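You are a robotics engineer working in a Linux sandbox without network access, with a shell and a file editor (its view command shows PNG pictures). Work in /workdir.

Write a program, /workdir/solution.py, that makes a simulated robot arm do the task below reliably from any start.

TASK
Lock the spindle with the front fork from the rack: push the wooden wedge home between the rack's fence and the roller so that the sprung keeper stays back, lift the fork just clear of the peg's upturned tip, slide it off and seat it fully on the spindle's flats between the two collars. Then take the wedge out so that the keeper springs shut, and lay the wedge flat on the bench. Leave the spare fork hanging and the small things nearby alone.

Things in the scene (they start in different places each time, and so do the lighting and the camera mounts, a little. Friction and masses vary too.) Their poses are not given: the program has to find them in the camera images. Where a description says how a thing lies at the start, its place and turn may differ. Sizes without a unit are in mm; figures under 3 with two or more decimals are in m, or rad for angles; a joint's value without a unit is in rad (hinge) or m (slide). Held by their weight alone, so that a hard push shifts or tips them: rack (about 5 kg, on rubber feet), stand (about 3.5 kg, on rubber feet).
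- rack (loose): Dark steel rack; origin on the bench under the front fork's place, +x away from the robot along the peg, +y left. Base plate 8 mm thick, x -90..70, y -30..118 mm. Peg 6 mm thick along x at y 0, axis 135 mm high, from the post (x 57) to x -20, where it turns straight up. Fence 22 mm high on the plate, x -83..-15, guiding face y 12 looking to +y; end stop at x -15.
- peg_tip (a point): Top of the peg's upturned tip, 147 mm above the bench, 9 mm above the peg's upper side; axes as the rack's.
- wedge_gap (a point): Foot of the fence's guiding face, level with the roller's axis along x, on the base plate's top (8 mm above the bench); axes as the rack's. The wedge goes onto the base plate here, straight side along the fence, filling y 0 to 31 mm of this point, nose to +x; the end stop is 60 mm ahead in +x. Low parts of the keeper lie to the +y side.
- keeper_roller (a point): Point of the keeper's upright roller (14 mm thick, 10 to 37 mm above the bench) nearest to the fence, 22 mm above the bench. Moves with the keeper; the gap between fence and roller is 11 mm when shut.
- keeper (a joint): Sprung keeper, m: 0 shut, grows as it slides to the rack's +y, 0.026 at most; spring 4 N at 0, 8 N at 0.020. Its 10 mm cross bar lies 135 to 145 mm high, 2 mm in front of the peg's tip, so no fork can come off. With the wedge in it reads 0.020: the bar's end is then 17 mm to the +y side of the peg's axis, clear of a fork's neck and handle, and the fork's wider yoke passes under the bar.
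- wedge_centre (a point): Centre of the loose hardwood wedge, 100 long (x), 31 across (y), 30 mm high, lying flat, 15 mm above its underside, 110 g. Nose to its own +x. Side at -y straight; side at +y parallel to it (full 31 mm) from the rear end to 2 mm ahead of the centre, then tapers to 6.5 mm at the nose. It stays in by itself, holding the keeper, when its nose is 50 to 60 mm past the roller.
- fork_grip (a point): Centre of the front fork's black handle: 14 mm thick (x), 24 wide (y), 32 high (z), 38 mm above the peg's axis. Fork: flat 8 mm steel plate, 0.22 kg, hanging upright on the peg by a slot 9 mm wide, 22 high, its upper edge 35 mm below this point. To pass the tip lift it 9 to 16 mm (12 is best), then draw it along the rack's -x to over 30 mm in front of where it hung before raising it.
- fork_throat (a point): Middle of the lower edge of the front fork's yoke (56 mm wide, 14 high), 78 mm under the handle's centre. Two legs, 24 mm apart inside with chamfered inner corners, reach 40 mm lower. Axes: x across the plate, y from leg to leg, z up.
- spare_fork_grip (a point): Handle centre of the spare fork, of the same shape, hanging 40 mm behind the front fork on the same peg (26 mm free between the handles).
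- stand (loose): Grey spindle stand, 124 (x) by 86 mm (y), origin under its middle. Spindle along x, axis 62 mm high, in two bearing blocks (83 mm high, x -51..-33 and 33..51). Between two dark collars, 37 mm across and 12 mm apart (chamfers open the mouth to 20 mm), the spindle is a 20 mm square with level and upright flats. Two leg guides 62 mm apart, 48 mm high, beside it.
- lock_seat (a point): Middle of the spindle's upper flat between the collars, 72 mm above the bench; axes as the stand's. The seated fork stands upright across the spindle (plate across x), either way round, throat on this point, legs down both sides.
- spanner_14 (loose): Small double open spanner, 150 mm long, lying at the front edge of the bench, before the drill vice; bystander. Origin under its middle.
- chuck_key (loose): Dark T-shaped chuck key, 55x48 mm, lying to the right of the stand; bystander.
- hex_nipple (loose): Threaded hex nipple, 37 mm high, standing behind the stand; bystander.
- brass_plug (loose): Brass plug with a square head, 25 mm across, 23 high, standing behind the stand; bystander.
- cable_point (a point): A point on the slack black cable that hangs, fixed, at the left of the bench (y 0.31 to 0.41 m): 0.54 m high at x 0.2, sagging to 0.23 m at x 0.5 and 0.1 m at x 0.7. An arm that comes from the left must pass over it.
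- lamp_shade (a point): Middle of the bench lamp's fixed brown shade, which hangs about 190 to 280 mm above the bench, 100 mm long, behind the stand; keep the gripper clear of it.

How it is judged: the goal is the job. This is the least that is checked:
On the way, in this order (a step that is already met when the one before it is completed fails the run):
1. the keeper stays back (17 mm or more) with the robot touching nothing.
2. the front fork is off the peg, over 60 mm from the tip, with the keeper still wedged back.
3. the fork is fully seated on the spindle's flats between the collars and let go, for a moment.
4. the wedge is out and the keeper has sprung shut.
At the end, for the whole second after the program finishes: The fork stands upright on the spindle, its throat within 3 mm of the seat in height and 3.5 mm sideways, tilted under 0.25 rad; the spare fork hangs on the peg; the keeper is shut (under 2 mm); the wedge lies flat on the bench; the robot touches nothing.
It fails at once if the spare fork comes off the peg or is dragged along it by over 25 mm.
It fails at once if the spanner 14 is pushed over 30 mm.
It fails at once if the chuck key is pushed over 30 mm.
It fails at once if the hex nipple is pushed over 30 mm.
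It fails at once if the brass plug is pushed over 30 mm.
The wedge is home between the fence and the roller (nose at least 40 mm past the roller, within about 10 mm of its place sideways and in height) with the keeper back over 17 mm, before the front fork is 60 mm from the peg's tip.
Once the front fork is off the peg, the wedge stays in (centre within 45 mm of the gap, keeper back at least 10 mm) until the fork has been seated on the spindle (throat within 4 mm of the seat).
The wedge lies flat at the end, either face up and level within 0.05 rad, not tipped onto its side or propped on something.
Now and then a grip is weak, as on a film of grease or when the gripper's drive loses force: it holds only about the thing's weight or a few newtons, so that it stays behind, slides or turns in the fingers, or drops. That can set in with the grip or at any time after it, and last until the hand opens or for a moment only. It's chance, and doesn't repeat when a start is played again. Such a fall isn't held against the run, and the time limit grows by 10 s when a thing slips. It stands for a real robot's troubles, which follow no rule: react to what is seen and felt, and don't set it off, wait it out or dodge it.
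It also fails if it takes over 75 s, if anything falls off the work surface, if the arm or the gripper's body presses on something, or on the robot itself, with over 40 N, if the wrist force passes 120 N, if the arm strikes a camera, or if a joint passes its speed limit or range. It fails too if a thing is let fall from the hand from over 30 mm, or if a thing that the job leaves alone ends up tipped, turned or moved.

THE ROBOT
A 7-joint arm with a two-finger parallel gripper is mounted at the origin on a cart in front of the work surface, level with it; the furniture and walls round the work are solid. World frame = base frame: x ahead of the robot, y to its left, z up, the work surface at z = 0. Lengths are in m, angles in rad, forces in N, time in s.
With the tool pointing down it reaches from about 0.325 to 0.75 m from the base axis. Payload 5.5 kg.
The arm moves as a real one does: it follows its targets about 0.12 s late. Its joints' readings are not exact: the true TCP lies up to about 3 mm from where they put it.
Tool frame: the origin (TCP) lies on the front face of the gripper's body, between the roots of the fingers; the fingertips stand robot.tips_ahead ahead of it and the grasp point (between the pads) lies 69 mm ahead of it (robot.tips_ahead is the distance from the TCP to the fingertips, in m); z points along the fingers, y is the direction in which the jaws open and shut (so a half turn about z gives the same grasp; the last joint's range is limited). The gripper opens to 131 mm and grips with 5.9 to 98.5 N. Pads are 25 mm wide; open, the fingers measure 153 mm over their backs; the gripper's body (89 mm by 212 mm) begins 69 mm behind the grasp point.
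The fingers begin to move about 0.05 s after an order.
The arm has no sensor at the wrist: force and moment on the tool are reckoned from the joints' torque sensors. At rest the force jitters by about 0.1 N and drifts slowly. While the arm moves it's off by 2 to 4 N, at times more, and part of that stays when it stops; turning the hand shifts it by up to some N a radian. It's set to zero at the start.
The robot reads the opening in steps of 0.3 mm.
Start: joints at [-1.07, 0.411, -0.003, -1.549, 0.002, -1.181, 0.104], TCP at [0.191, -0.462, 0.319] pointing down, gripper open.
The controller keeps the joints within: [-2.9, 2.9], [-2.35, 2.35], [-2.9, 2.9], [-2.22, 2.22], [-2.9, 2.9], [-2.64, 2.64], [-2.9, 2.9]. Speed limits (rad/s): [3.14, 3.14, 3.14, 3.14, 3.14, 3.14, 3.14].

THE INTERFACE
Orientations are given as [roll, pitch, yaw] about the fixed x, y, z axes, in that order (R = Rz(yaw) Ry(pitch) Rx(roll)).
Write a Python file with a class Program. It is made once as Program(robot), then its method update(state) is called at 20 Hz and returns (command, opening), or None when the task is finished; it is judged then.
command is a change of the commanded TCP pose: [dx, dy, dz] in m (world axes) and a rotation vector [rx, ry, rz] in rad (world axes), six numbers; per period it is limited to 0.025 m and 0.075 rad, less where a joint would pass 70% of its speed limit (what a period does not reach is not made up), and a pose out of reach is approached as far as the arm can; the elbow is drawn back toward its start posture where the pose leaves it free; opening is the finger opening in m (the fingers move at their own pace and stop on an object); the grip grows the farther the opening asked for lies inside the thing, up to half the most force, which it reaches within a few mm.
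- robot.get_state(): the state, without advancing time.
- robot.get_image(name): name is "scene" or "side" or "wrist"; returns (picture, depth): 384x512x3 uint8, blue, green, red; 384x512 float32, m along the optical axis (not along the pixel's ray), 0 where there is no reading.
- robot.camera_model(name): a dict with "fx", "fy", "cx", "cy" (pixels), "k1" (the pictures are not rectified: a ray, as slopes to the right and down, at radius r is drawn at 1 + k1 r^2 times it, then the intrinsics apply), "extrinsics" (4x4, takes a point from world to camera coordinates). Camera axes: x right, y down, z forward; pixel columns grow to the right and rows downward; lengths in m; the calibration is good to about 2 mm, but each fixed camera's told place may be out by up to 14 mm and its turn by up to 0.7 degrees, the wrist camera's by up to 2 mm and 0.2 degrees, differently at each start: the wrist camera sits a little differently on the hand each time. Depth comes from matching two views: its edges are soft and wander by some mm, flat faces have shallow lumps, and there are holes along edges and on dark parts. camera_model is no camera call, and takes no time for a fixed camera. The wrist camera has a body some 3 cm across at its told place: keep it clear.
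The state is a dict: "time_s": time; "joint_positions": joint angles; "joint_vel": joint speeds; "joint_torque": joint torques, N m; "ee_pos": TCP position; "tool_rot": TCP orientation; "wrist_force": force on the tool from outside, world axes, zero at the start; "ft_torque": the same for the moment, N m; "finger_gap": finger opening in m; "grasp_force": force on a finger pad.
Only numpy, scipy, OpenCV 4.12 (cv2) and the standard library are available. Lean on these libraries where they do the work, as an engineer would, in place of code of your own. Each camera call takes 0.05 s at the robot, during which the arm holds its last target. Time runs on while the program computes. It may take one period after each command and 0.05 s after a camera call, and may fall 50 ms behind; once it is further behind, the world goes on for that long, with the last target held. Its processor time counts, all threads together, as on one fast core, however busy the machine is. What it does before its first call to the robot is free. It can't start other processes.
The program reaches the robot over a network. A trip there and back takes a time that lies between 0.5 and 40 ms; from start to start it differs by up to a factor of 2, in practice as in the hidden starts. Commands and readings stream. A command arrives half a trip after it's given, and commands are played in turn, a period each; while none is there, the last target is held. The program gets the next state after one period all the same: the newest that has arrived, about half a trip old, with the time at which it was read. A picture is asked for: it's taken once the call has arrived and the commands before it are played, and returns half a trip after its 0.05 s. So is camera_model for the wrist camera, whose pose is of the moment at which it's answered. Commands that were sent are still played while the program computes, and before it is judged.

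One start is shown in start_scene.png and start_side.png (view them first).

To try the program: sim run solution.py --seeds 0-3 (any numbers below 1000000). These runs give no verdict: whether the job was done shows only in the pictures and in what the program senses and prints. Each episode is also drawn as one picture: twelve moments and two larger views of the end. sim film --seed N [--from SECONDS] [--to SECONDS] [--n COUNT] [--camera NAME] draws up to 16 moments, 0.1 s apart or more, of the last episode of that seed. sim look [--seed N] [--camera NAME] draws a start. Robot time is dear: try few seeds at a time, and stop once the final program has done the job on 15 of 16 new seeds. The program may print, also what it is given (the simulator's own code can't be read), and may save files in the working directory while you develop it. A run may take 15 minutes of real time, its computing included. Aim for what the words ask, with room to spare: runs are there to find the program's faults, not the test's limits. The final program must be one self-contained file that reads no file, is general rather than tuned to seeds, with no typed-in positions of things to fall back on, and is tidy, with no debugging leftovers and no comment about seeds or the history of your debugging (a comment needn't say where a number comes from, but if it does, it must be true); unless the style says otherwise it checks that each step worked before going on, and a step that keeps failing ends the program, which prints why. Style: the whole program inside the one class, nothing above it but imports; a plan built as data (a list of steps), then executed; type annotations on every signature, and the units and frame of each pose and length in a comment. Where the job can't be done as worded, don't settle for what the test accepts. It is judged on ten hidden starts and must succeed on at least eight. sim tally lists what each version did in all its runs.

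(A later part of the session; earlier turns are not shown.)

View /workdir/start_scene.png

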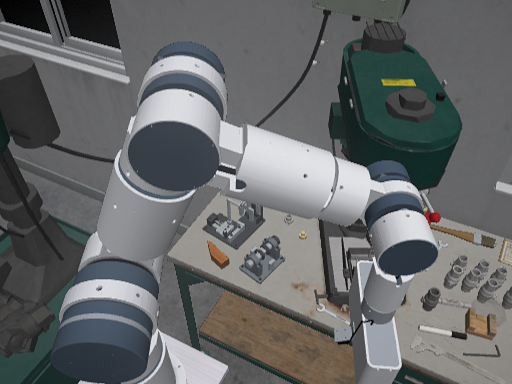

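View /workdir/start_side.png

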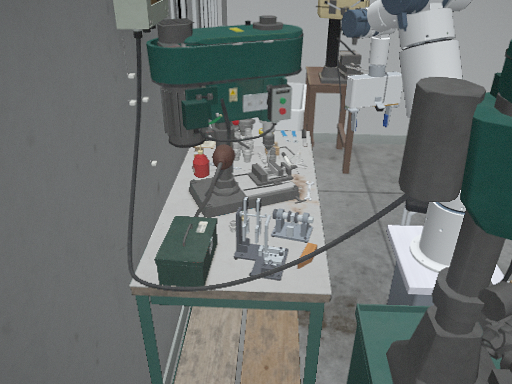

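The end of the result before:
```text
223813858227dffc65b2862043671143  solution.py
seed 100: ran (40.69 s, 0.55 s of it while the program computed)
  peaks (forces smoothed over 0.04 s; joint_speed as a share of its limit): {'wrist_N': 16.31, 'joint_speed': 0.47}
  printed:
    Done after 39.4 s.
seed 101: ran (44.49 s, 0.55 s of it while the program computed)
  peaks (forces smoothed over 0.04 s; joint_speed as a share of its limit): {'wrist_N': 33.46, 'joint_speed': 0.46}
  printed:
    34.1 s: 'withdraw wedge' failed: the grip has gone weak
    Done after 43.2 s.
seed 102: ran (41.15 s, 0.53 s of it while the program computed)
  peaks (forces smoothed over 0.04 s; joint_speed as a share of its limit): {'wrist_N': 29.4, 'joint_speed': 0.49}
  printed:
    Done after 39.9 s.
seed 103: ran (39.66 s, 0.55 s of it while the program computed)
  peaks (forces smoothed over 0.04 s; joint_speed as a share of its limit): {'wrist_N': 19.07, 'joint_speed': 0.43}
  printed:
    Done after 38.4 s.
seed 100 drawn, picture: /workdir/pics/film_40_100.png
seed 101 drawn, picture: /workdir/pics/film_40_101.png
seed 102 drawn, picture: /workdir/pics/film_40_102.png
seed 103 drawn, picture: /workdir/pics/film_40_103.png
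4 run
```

```bash
cd /workdir && cat > ends.py <<'EOF'
import sys,cv2,numpy as np,glob
ims=[]
for s in sys.argv[1:]:
    f=sorted(glob.glob('pics/film_*_%s.png'%s))[-1];im=cv2.imread(f)[675:].copy()
    cv2.putText(im,s,(10,440),0,1,(0,255,255),2);ims.append(im)
cv2.imwrite('ends.png',np.vstack(ims))
EOF
python3 ends.py 100 101 102 103
```

View /workdir/ends.png

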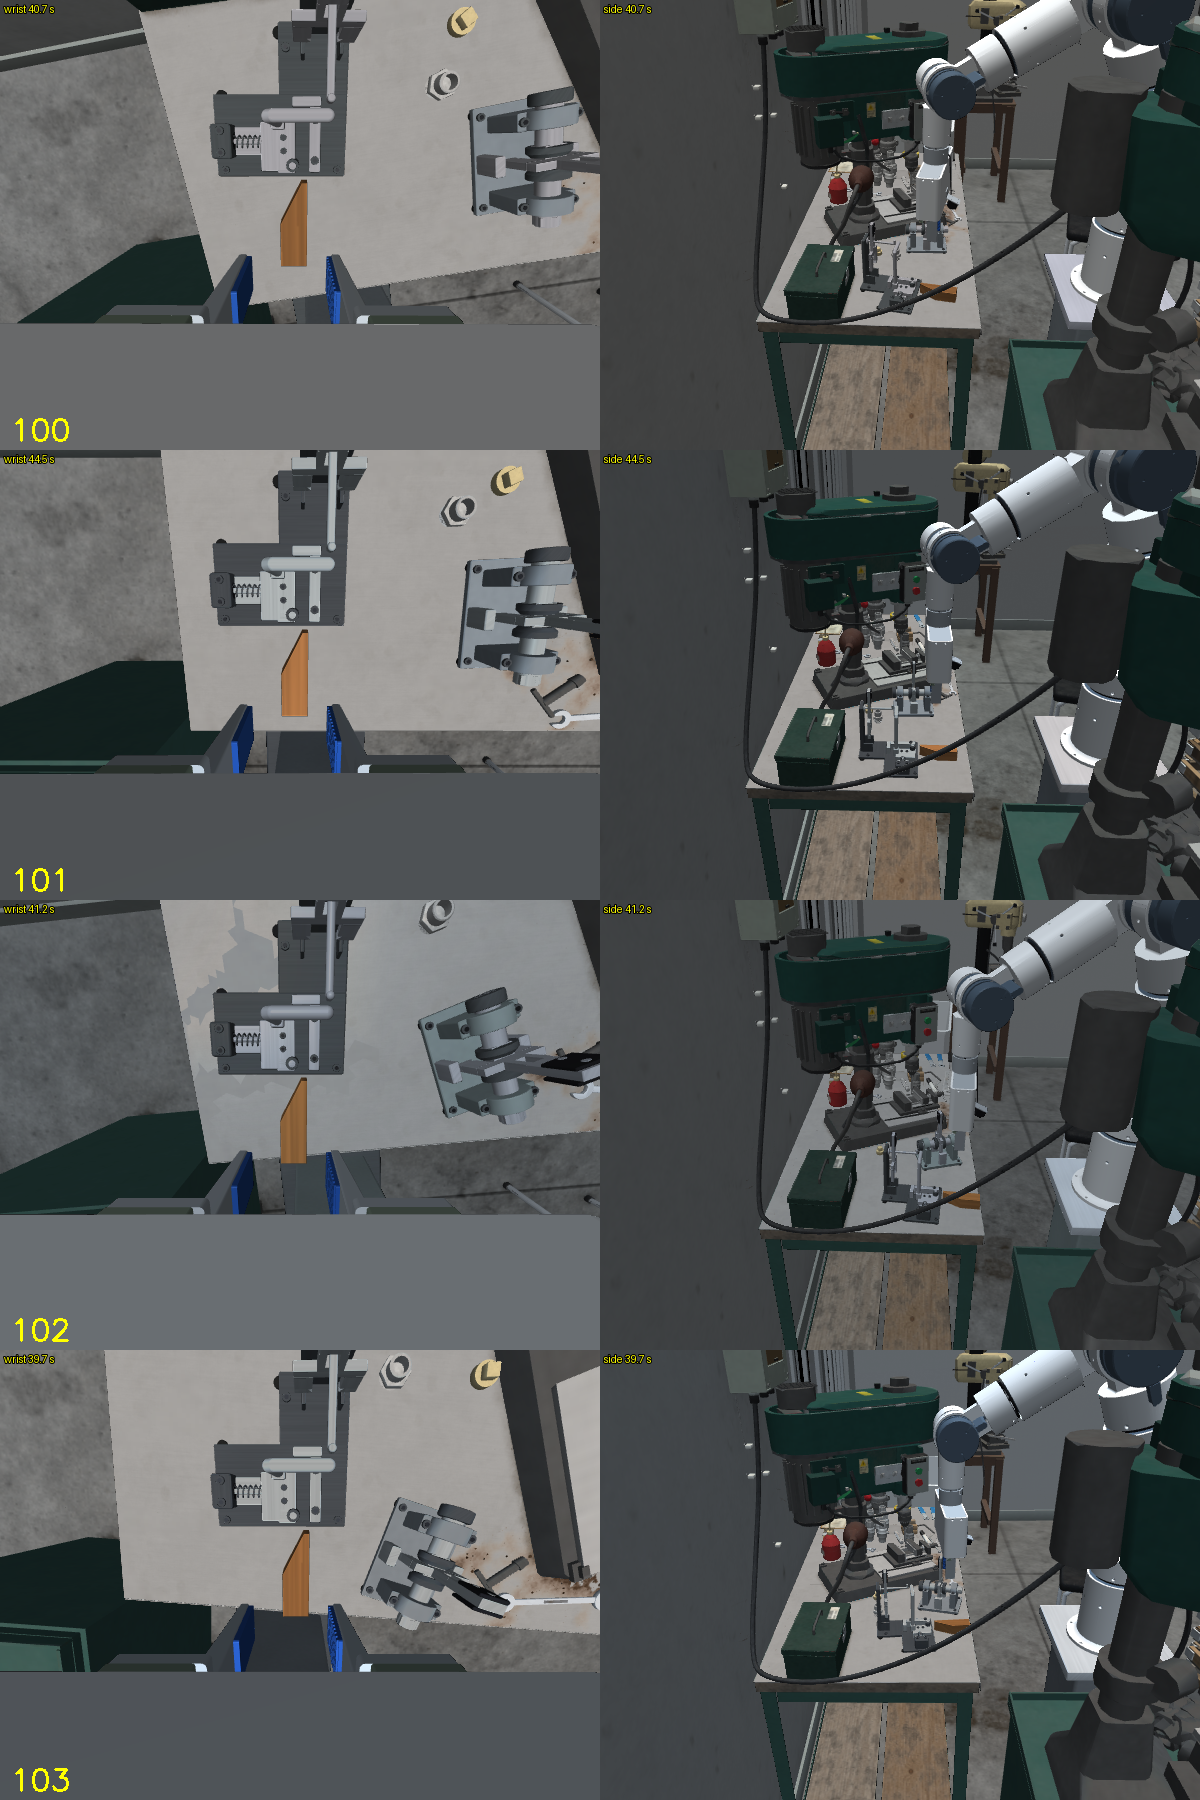

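```bash
cd /workdir && sim run solution.py --seeds 104-107; python3 ends.py 104 105 106 107
```

View /workdir/ends.png

```text
seed 104: ran (39.93 s, 0.49 s of it while the program computed)
  peaks (forces smoothed over 0.04 s; joint_speed as a share of its limit): {'wrist_N': 20.57, 'joint_speed': 0.45}
  printed:
    Done after 38.6 s.
seed 105: ran (40.07 s, 0.55 s of it while the program computed)
  peaks (forces smoothed over 0.04 s; joint_speed as a share of its limit): {'wrist_N': 18.89, 'joint_speed': 0.45}
  printed:
    Done after 38.8 s.
seed 106: stopped at 25.48 s: the arm or the gripper's body pressed on something with over 40 N (gripper body/arm wrist3 on goose_lamp_c2) (25.48 s, 0.49 s of it while the program computed)
  peaks (forces smoothed over 0.04 s; joint_speed as a share of its limit): {'wrist_N': 42.9, 'joint_speed': 0.42}
seed 107: ran (44.0 s, 0.61 s of it while the program computed)
  peaks (forces smoothed over 0.04 s; joint_speed as a share of its limit): {'wrist_N': 22.08, 'joint_speed': 0.47}
  printed:
    8.0 s: 'aim wedge' failed: the grip has gone weak
    Done after 42.7 s.
seed 104 drawn, picture: /workdir/pics/film_44_104.png
seed 105 drawn, picture: /workdir/pics/film_44_105.png
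seed 106 drawn, picture: /workdir/pics/film_44_106.png
seed 107 drawn, picture: /workdir/pics/film_44_107.png
4 run
```

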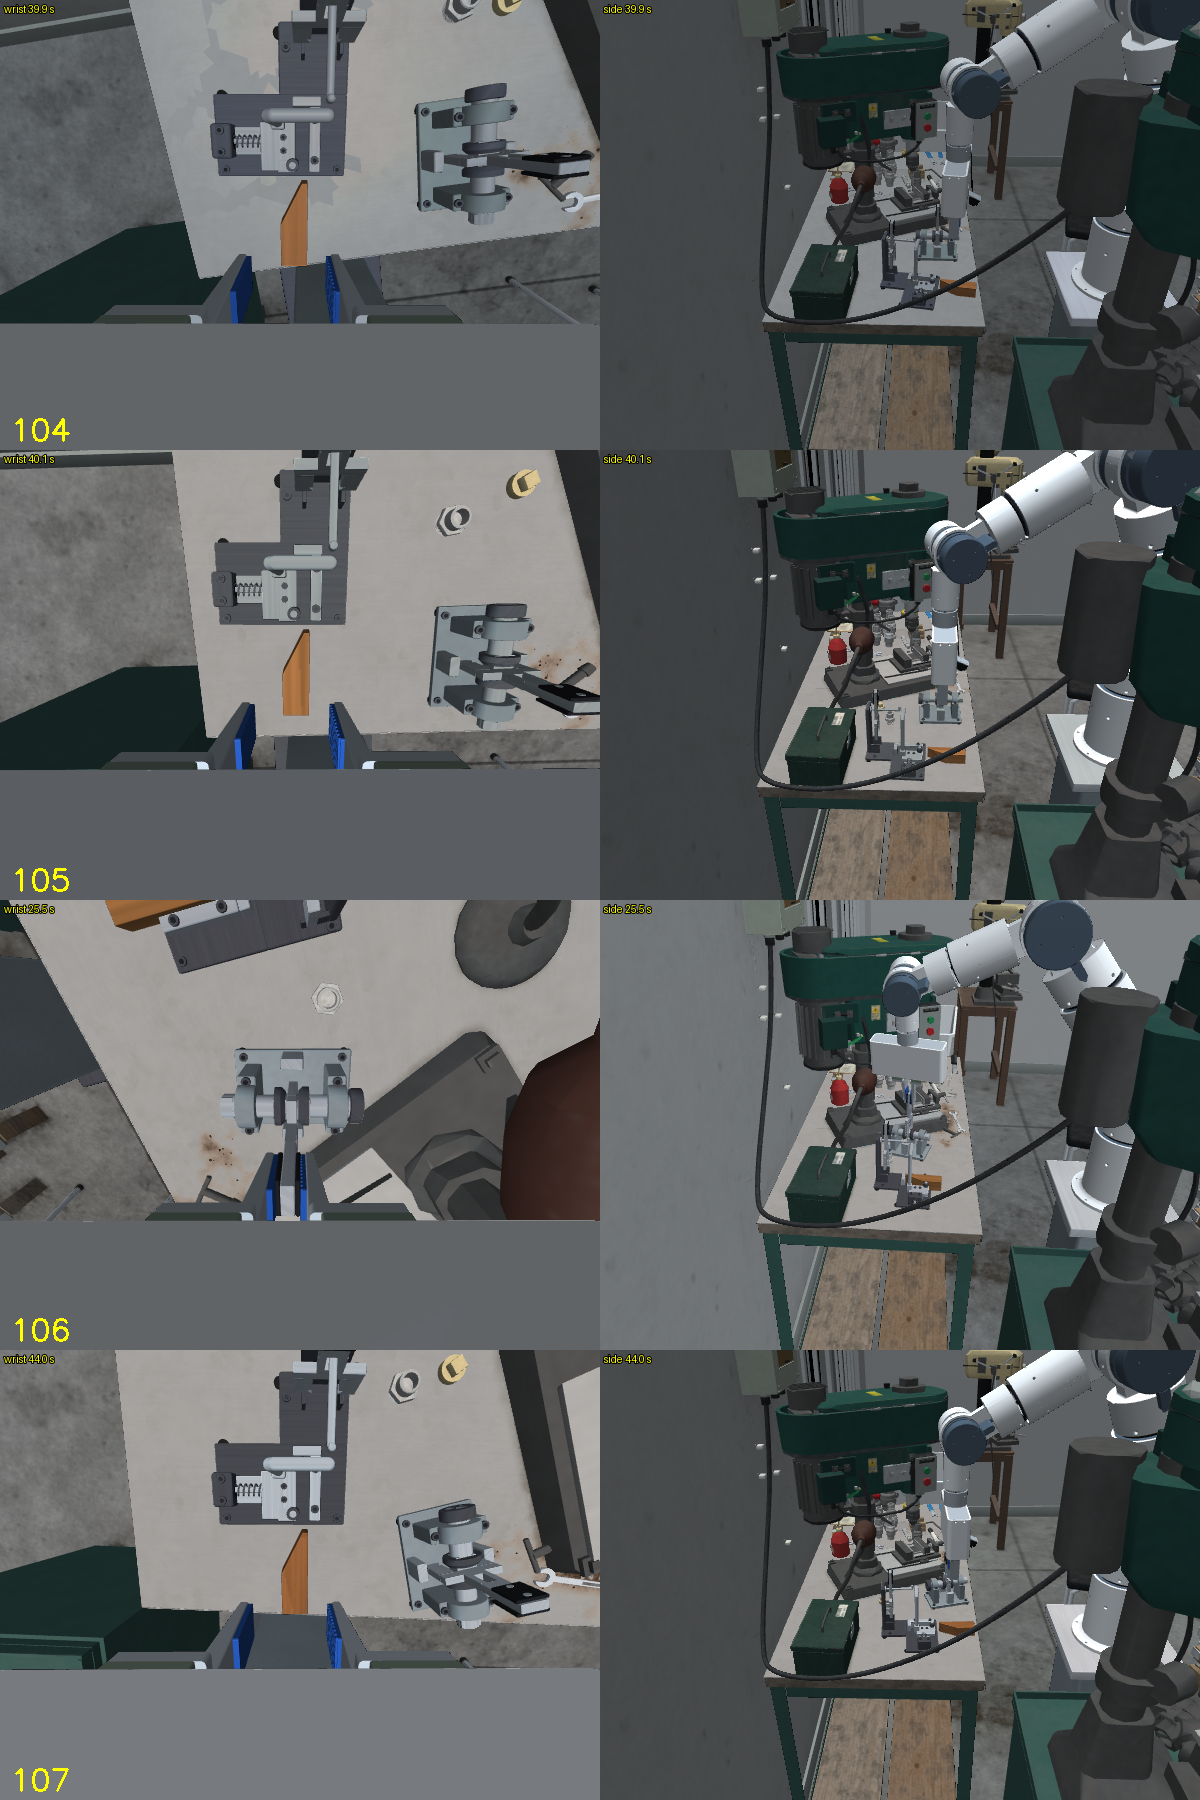

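```bash
cd /workdir && ls; ls d | head -60; cat off.py; cat probe2.py; sim film --seed 106 --from 22 --to 25.5 --n 6 --camera scene
```

```text
a.png
b.png
chk.py
d
dbg.py
ends.png
ends.py
f.txt
fa.py
fault_base.txt
fb.py
fc.py
fd.py
fk.txt
fl.py
gf.py
l.txt
mkdbg.py
off.py
p0_1799221240010.pkl
p0_1799221240866.pkl
pics
probe0.py
probe1.py
probe2.py
show.py
sol_before_tidy.py
solution.py
start_scene.png
start_side.png
steps.txt
summ.py
t1.py
t2.py
t3.py
t4.py
t5.py
t6.py
t7.py
util.py
v0.py
v1.py
v2.py
v3.py
v4.py
v5.py
v6.py
v7.py
v8.py
v9.py
p1_1799221401158.pkl
p2_1799221613546.pkl
p2_1799221613693.pkl
p2_1799221613735.pkl
p2_1799221613779.pkl
p2_1799221618529.pkl
p2_1799221618723.pkl
p2_1799221619246.pkl
p2_1799221619741.pkl
p2_1799221623330.pkl
p2_1799221623776.pkl
r_1799222089640.pkl
r_1799222208426.pkl
r_1799222395529.pkl
r_1799222395570.pkl
r_1799222395575.pkl
r_1799222395625.pkl
r_1799222572589.pkl
r_1799222572595.pkl
r_1799222572630.pkl
r_1799222572693.pkl
r_1799222607292.pkl
r_1799222608627.pkl
r_1799222612055.pkl
r_1799222613291.pkl
r_1799222726232.pkl
r_1799222726253.pkl
r_1799222726315.pkl
r_1799222796606.pkl
r_1799222843852.pkl
r_1799222890574.pkl
r_1799223097932.pkl
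r_1799223098003.pkl
r_1799223146367.pkl
from util import *
import time, importlib, solution
class Fake:
    tips_ahead=0.0809
    def set(s,v): s.v=v
    def get_image(s,n): return s.v[0]
    def camera_model(s,n): return s.v[1]
    def get_state(s): return s.v[2]
class P(solution.Program):
    def __getattr__(s,n):
        if n.startswith('_'): return None
        raise AttributeError(n)
def mk(v):
    f=Fake();f.set(v);return f,P(f)
def draw(p,S=3,size=(150,190)):
    name,view,px,goals,shown,found,ag=p.dbg
    im=cv2.resize(view.picture,None,fx=S,fy=S,interpolation=cv2.INTER_CUBIC)
    for a,g,s,f in zip(px,goals,shown,found):
        cv2.circle(im,tuple(int(x) for x in (a+.5)*S),1,(0,255,0) if f else (0,0,255) if s else (255,0,255),-1)
    c=((px[shown].min(0)+px[shown].max(0))/2*S).astype(int);h,w=size[0]*S,size[1]*S
    im=cv2.copyMakeBorder(im,h,h,w,w,0);im=im[c[1]+h//2:c[1]+h//2+h,c[0]+w//2:c[0]+w//2+w].copy()
    cv2.putText(im,'%s %.2f'%(name,ag),(5,15),0,0.5,(0,255,255));return im
def xy(p,T): return np.r_[T[:3,3]*1000,p._angles(T)*1000].round(1)
def sheet(ims,n,fn):
    ims=ims+[ims[0]*0]*(-len(ims)%n);cv2.imwrite(fn,np.vstack([np.hstack(ims[i:i+n]) for i in range(0,len(ims),n)]))
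import numpy as np, pickle, time
from scipy.spatial.transform import Rotation as R
def rot(yaw,tilt=0): return R.from_euler('z',yaw)*R.from_euler('y',-tilt)*R.from_euler('x',np.pi)
class Program:
    def __init__(s, robot):
        s.r=robot; s.log=[]; s.views=[]; s.g=s.run(); s.op=0.131
        s.st=robot.get_state(); s.p=s.st['ee_pos'].copy(); s.R=R.from_euler('xyz',s.st['tool_rot'])
    def move(s,p,Rt,v=0.3,w=0.9):
        p=np.array(p,float);p0=s.p.copy();R0=s.R;rv=(Rt*R0.inv()).as_rotvec()
        n=int(max(np.linalg.norm(p-p0)/v,np.linalg.norm(rv)/w,0.3)*1.5/0.05)+1
        for i in range(1,n+1):
            t=i/n;t=t*t*(3-2*t)
            pn=p0+(p-p0)*t;Rn=R.from_rotvec(rv*t)*R0
            c=np.r_[pn-s.p,(Rn*s.R.inv()).as_rotvec()];s.p=pn;s.R=Rn
            yield c
    def wait(s,n):
        for i in range(n): yield np.zeros(6)
    def snap(s):
        yield from s.wait(8)
        im=s.r.get_image('wrist');m=s.r.camera_model('wrist');s.views.append((im,m,s.r.get_state()))
        print(len(s.views)-1,s.st['time_s'],s.p.round(4),(s.st['ee_pos']-s.p).round(4),(R.from_euler('xyz',s.st['tool_rot'])*s.R.inv()).as_rotvec().round(4),s.st['joint_positions'].round(2),s.st['wrist_force'].round(1))
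    def run(s):
        s.fixed=None
        s.p=np.array([0.191,-0.462,0.319]);s.R=rot(-1.177)
        yield from s.move([0.46,0.0,0.30],rot(0),v=0.45,w=1.0); yield from s.snap()
        yield from s.move([0.43,-0.125,0.21],rot(0)); yield from s.snap()
        pickle.dump(dict(log=s.log,views=s.views,fixed=s.fixed),open('/workdir/d/p2_%d.pkl'%int(time.time()*1000),'wb'))
    def update(s,state):
        s.st=state
        c=next(s.g,None)
        s.log.append((state,s.p.copy(),s.R.as_rotvec(),s.op))
        return None if c is None else (c,s.op)
picture: /workdir/pics/part_1_106.png
```

View /workdir/pics/part_1_106.png

```bash
cd /workdir && cat util.py; cat probe0.py; python3 - <<'EOF'
from off import *
for fn in sorted(glob.glob('d/r_*')):
    d=pickle.load(open(fn,'rb'));f,p=mk(d['views'][0]);last=d['views'][-1][3]
    print(fn[-10:],'rack',xy(p,last['rack'])[[0,1,5]],'stand',xy(p,last['stand'])[[0,1,5]])
d=pickle.load(open('p0_1799221240010.pkl','rb'));print(type(d), d.keys() if isinstance(d,dict) else len(d))
EOF
```

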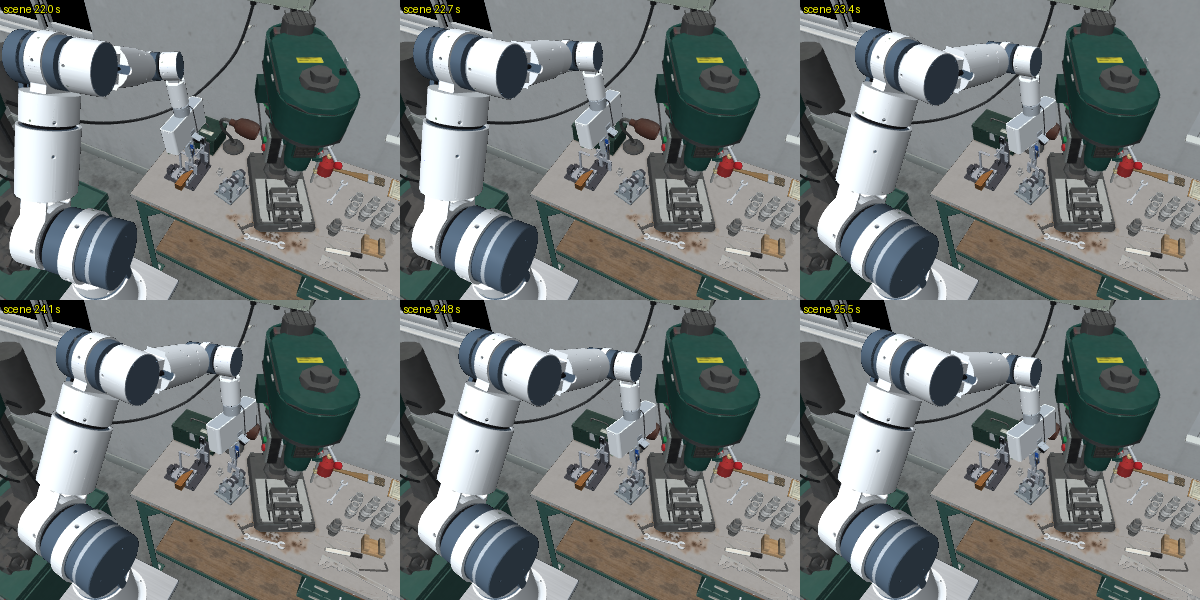

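```text
import pickle,glob,cv2,numpy as np
from scipy.spatial.transform import Rotation as R
np.set_printoptions(precision=4,suppress=True,linewidth=150)
def rays(m):
    v,u=np.mgrid[:384,:512]
    x=(u-m['cx'])/m['fx'];y=(v-m['cy'])/m['fy']
    a,b=x.copy(),y.copy()
    for _ in range(6):
        s=1+m['k1']*(a*a+b*b);a=x/s;b=y/s
    return np.dstack([a,b,np.ones_like(a)])
def cloud(img,dep,m):
    T=np.linalg.inv(m['extrinsics'])
    return (rays(m)*dep[...,None])@T[:3,:3].T+T[:3,3]
def proj(P,m):
    c=P@m['extrinsics'][:3,:3].T+m['extrinsics'][:3,3]
    s=c[...,:2]/c[...,2:]
    s=s*(1+m['k1']*(s*s).sum(-1,keepdims=True))
    return s*[m['fx'],m['fy']]+[m['cx'],m['cy']]
def ortho(view,pose,z,xr,yr,s=6000,grid=0.01):
    (im,dep),m=view[:2]
    xs=np.arange(xr[1],xr[0],-1/s);ys=np.arange(yr[1],yr[0],-1/s)
    X,Y=np.meshgrid(xs,ys,indexing='ij');c,sn=np.cos(pose[2]),np.sin(pose[2])
    P=np.dstack([pose[0]+c*X-sn*Y,pose[1]+sn*X+c*Y,np.full_like(X,z)])
    uv=proj(P,m).astype(np.float32);o=cv2.remap(im,uv[...,0],uv[...,1],cv2.INTER_CUBIC)
    o=(255*(o/255.)**0.8).astype(np.uint8);g=o.copy()
    for x in np.arange(np.ceil(xr[0]/grid),xr[1]/grid):
        r=int((xr[1]-x*grid)*s);cv2.line(g,(0,r),(3000,r),(0,255,255),1);cv2.putText(o,'%d'%round(x*grid*1000),(0,r),0,0.4,(0,0,255))
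    for y in np.arange(np.ceil(yr[0]/grid),yr[1]/grid):
        r=int((yr[1]-y*grid)*s);cv2.line(g,(r,0),(r,3000),(0,255,255),1);cv2.putText(o,'%d'%round(y*grid*1000),(r,10),0,0.4,(0,0,255))
    return cv2.addWeighted(o,0.75,g,0.25,0)
def onplane(view,uv,z):
    m=view[1];r=rays(m)[int(uv[1]),int(uv[0])];T=np.linalg.inv(m['extrinsics']);d=T[:3,:3]@r
    return T[:3,3]+d*(z-T[2,3])/d[2]
import numpy as np, pickle, time
class Program:
    def __init__(s, robot):
        s.r=robot
        print(dir(robot), robot.tips_ahead)
        print(robot.get_state())
        d={}
        for n in ("scene","side","wrist"):
            d[n]=(robot.get_image(n), robot.camera_model(n)); print(n, d[n][1])
        d['state']=robot.get_state()
        pickle.dump(d,open('/workdir/p0_%d.pkl'%int(time.time()*1000),'wb'))
    def update(s,state): return None
089640.pkl rack [ 614.9   42.4 -155. ] stand [512.7 -87.7  72.7]
208426.pkl rack [ 616.8   43.2 -154. ] stand [512.7 -87.4  72.1]
395529.pkl rack [ 618.7   -1.3 -154.2] stand [ 512.  -126.   -79.9]
395570.pkl rack [ 584.4   45.4 -176.8] stand [ 491.2 -167.6 -196.1]
395575.pkl rack [611.5  49.1  -6.6] stand [ 515.2 -150.3  269.7]
395625.pkl rack [620.4   3.3 102.6] stand [ 527.5 -112.9  -29.9]
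572589.pkl rack [609.1  45.3  53.3] stand [ 461.4 -161.3  -53.1]
572595.pkl rack [625.8  12.9 -96.9] stand [ 527.3 -134.8  200.5]
572630.pkl rack [619.   32.5 -68.3] stand [ 514.6 -129.9  169.9]
572693.pkl rack [ 630.3   52.2 -113.1] stand [ 520.3 -184.8   31.1]
607292.pkl rack [585.4   4.8  51.2] stand [ 493.4 -171.7  164.5]
608627.pkl rack [ 610.2   27.9 -137.2] stand [ 519.6 -167.6  257.8]
612055.pkl rack [ 572.3   26.8 -173.6] stand [ 461.5 -130.8  170.4]
613291.pkl rack [ 597.9   16.1 -128. ] stand [ 465.  -178.1  -32.1]
726232.pkl rack [ 610.4   27.7 -136. ] stand [ 519.6 -167.5  259.9]
726253.pkl rack [585.6   4.6  52.9] stand [ 493.4 -171.7  165.5]
726315.pkl rack [626.   12.2 -98.5] stand [ 527.4 -134.7  200.2]
796606.pkl rack [620.2   3.1 100.3] stand [ 527.4 -112.7  -30.2]
843852.pkl rack [ 572.2   26.9 -174. ] stand [ 461.7 -130.8  170.2]
890574.pkl rack [ 630.3   51.8 -112.6] stand [ 520.6 -184.8   30.5]
097932.pkl rack [ 572.4   26.4 -172.3] stand [ 461.7 -130.8  169.4]
098003.pkl rack [620.8   3.2 106.4] stand [ 527.5 -112.8  -27.2]
146367.pkl rack [ 602.    57.3 -102.6] stand [ 478.3 -136.8  -59.5]
<class 'dict'> dict_keys(['scene', 'side', 'wrist', 'state'])
```

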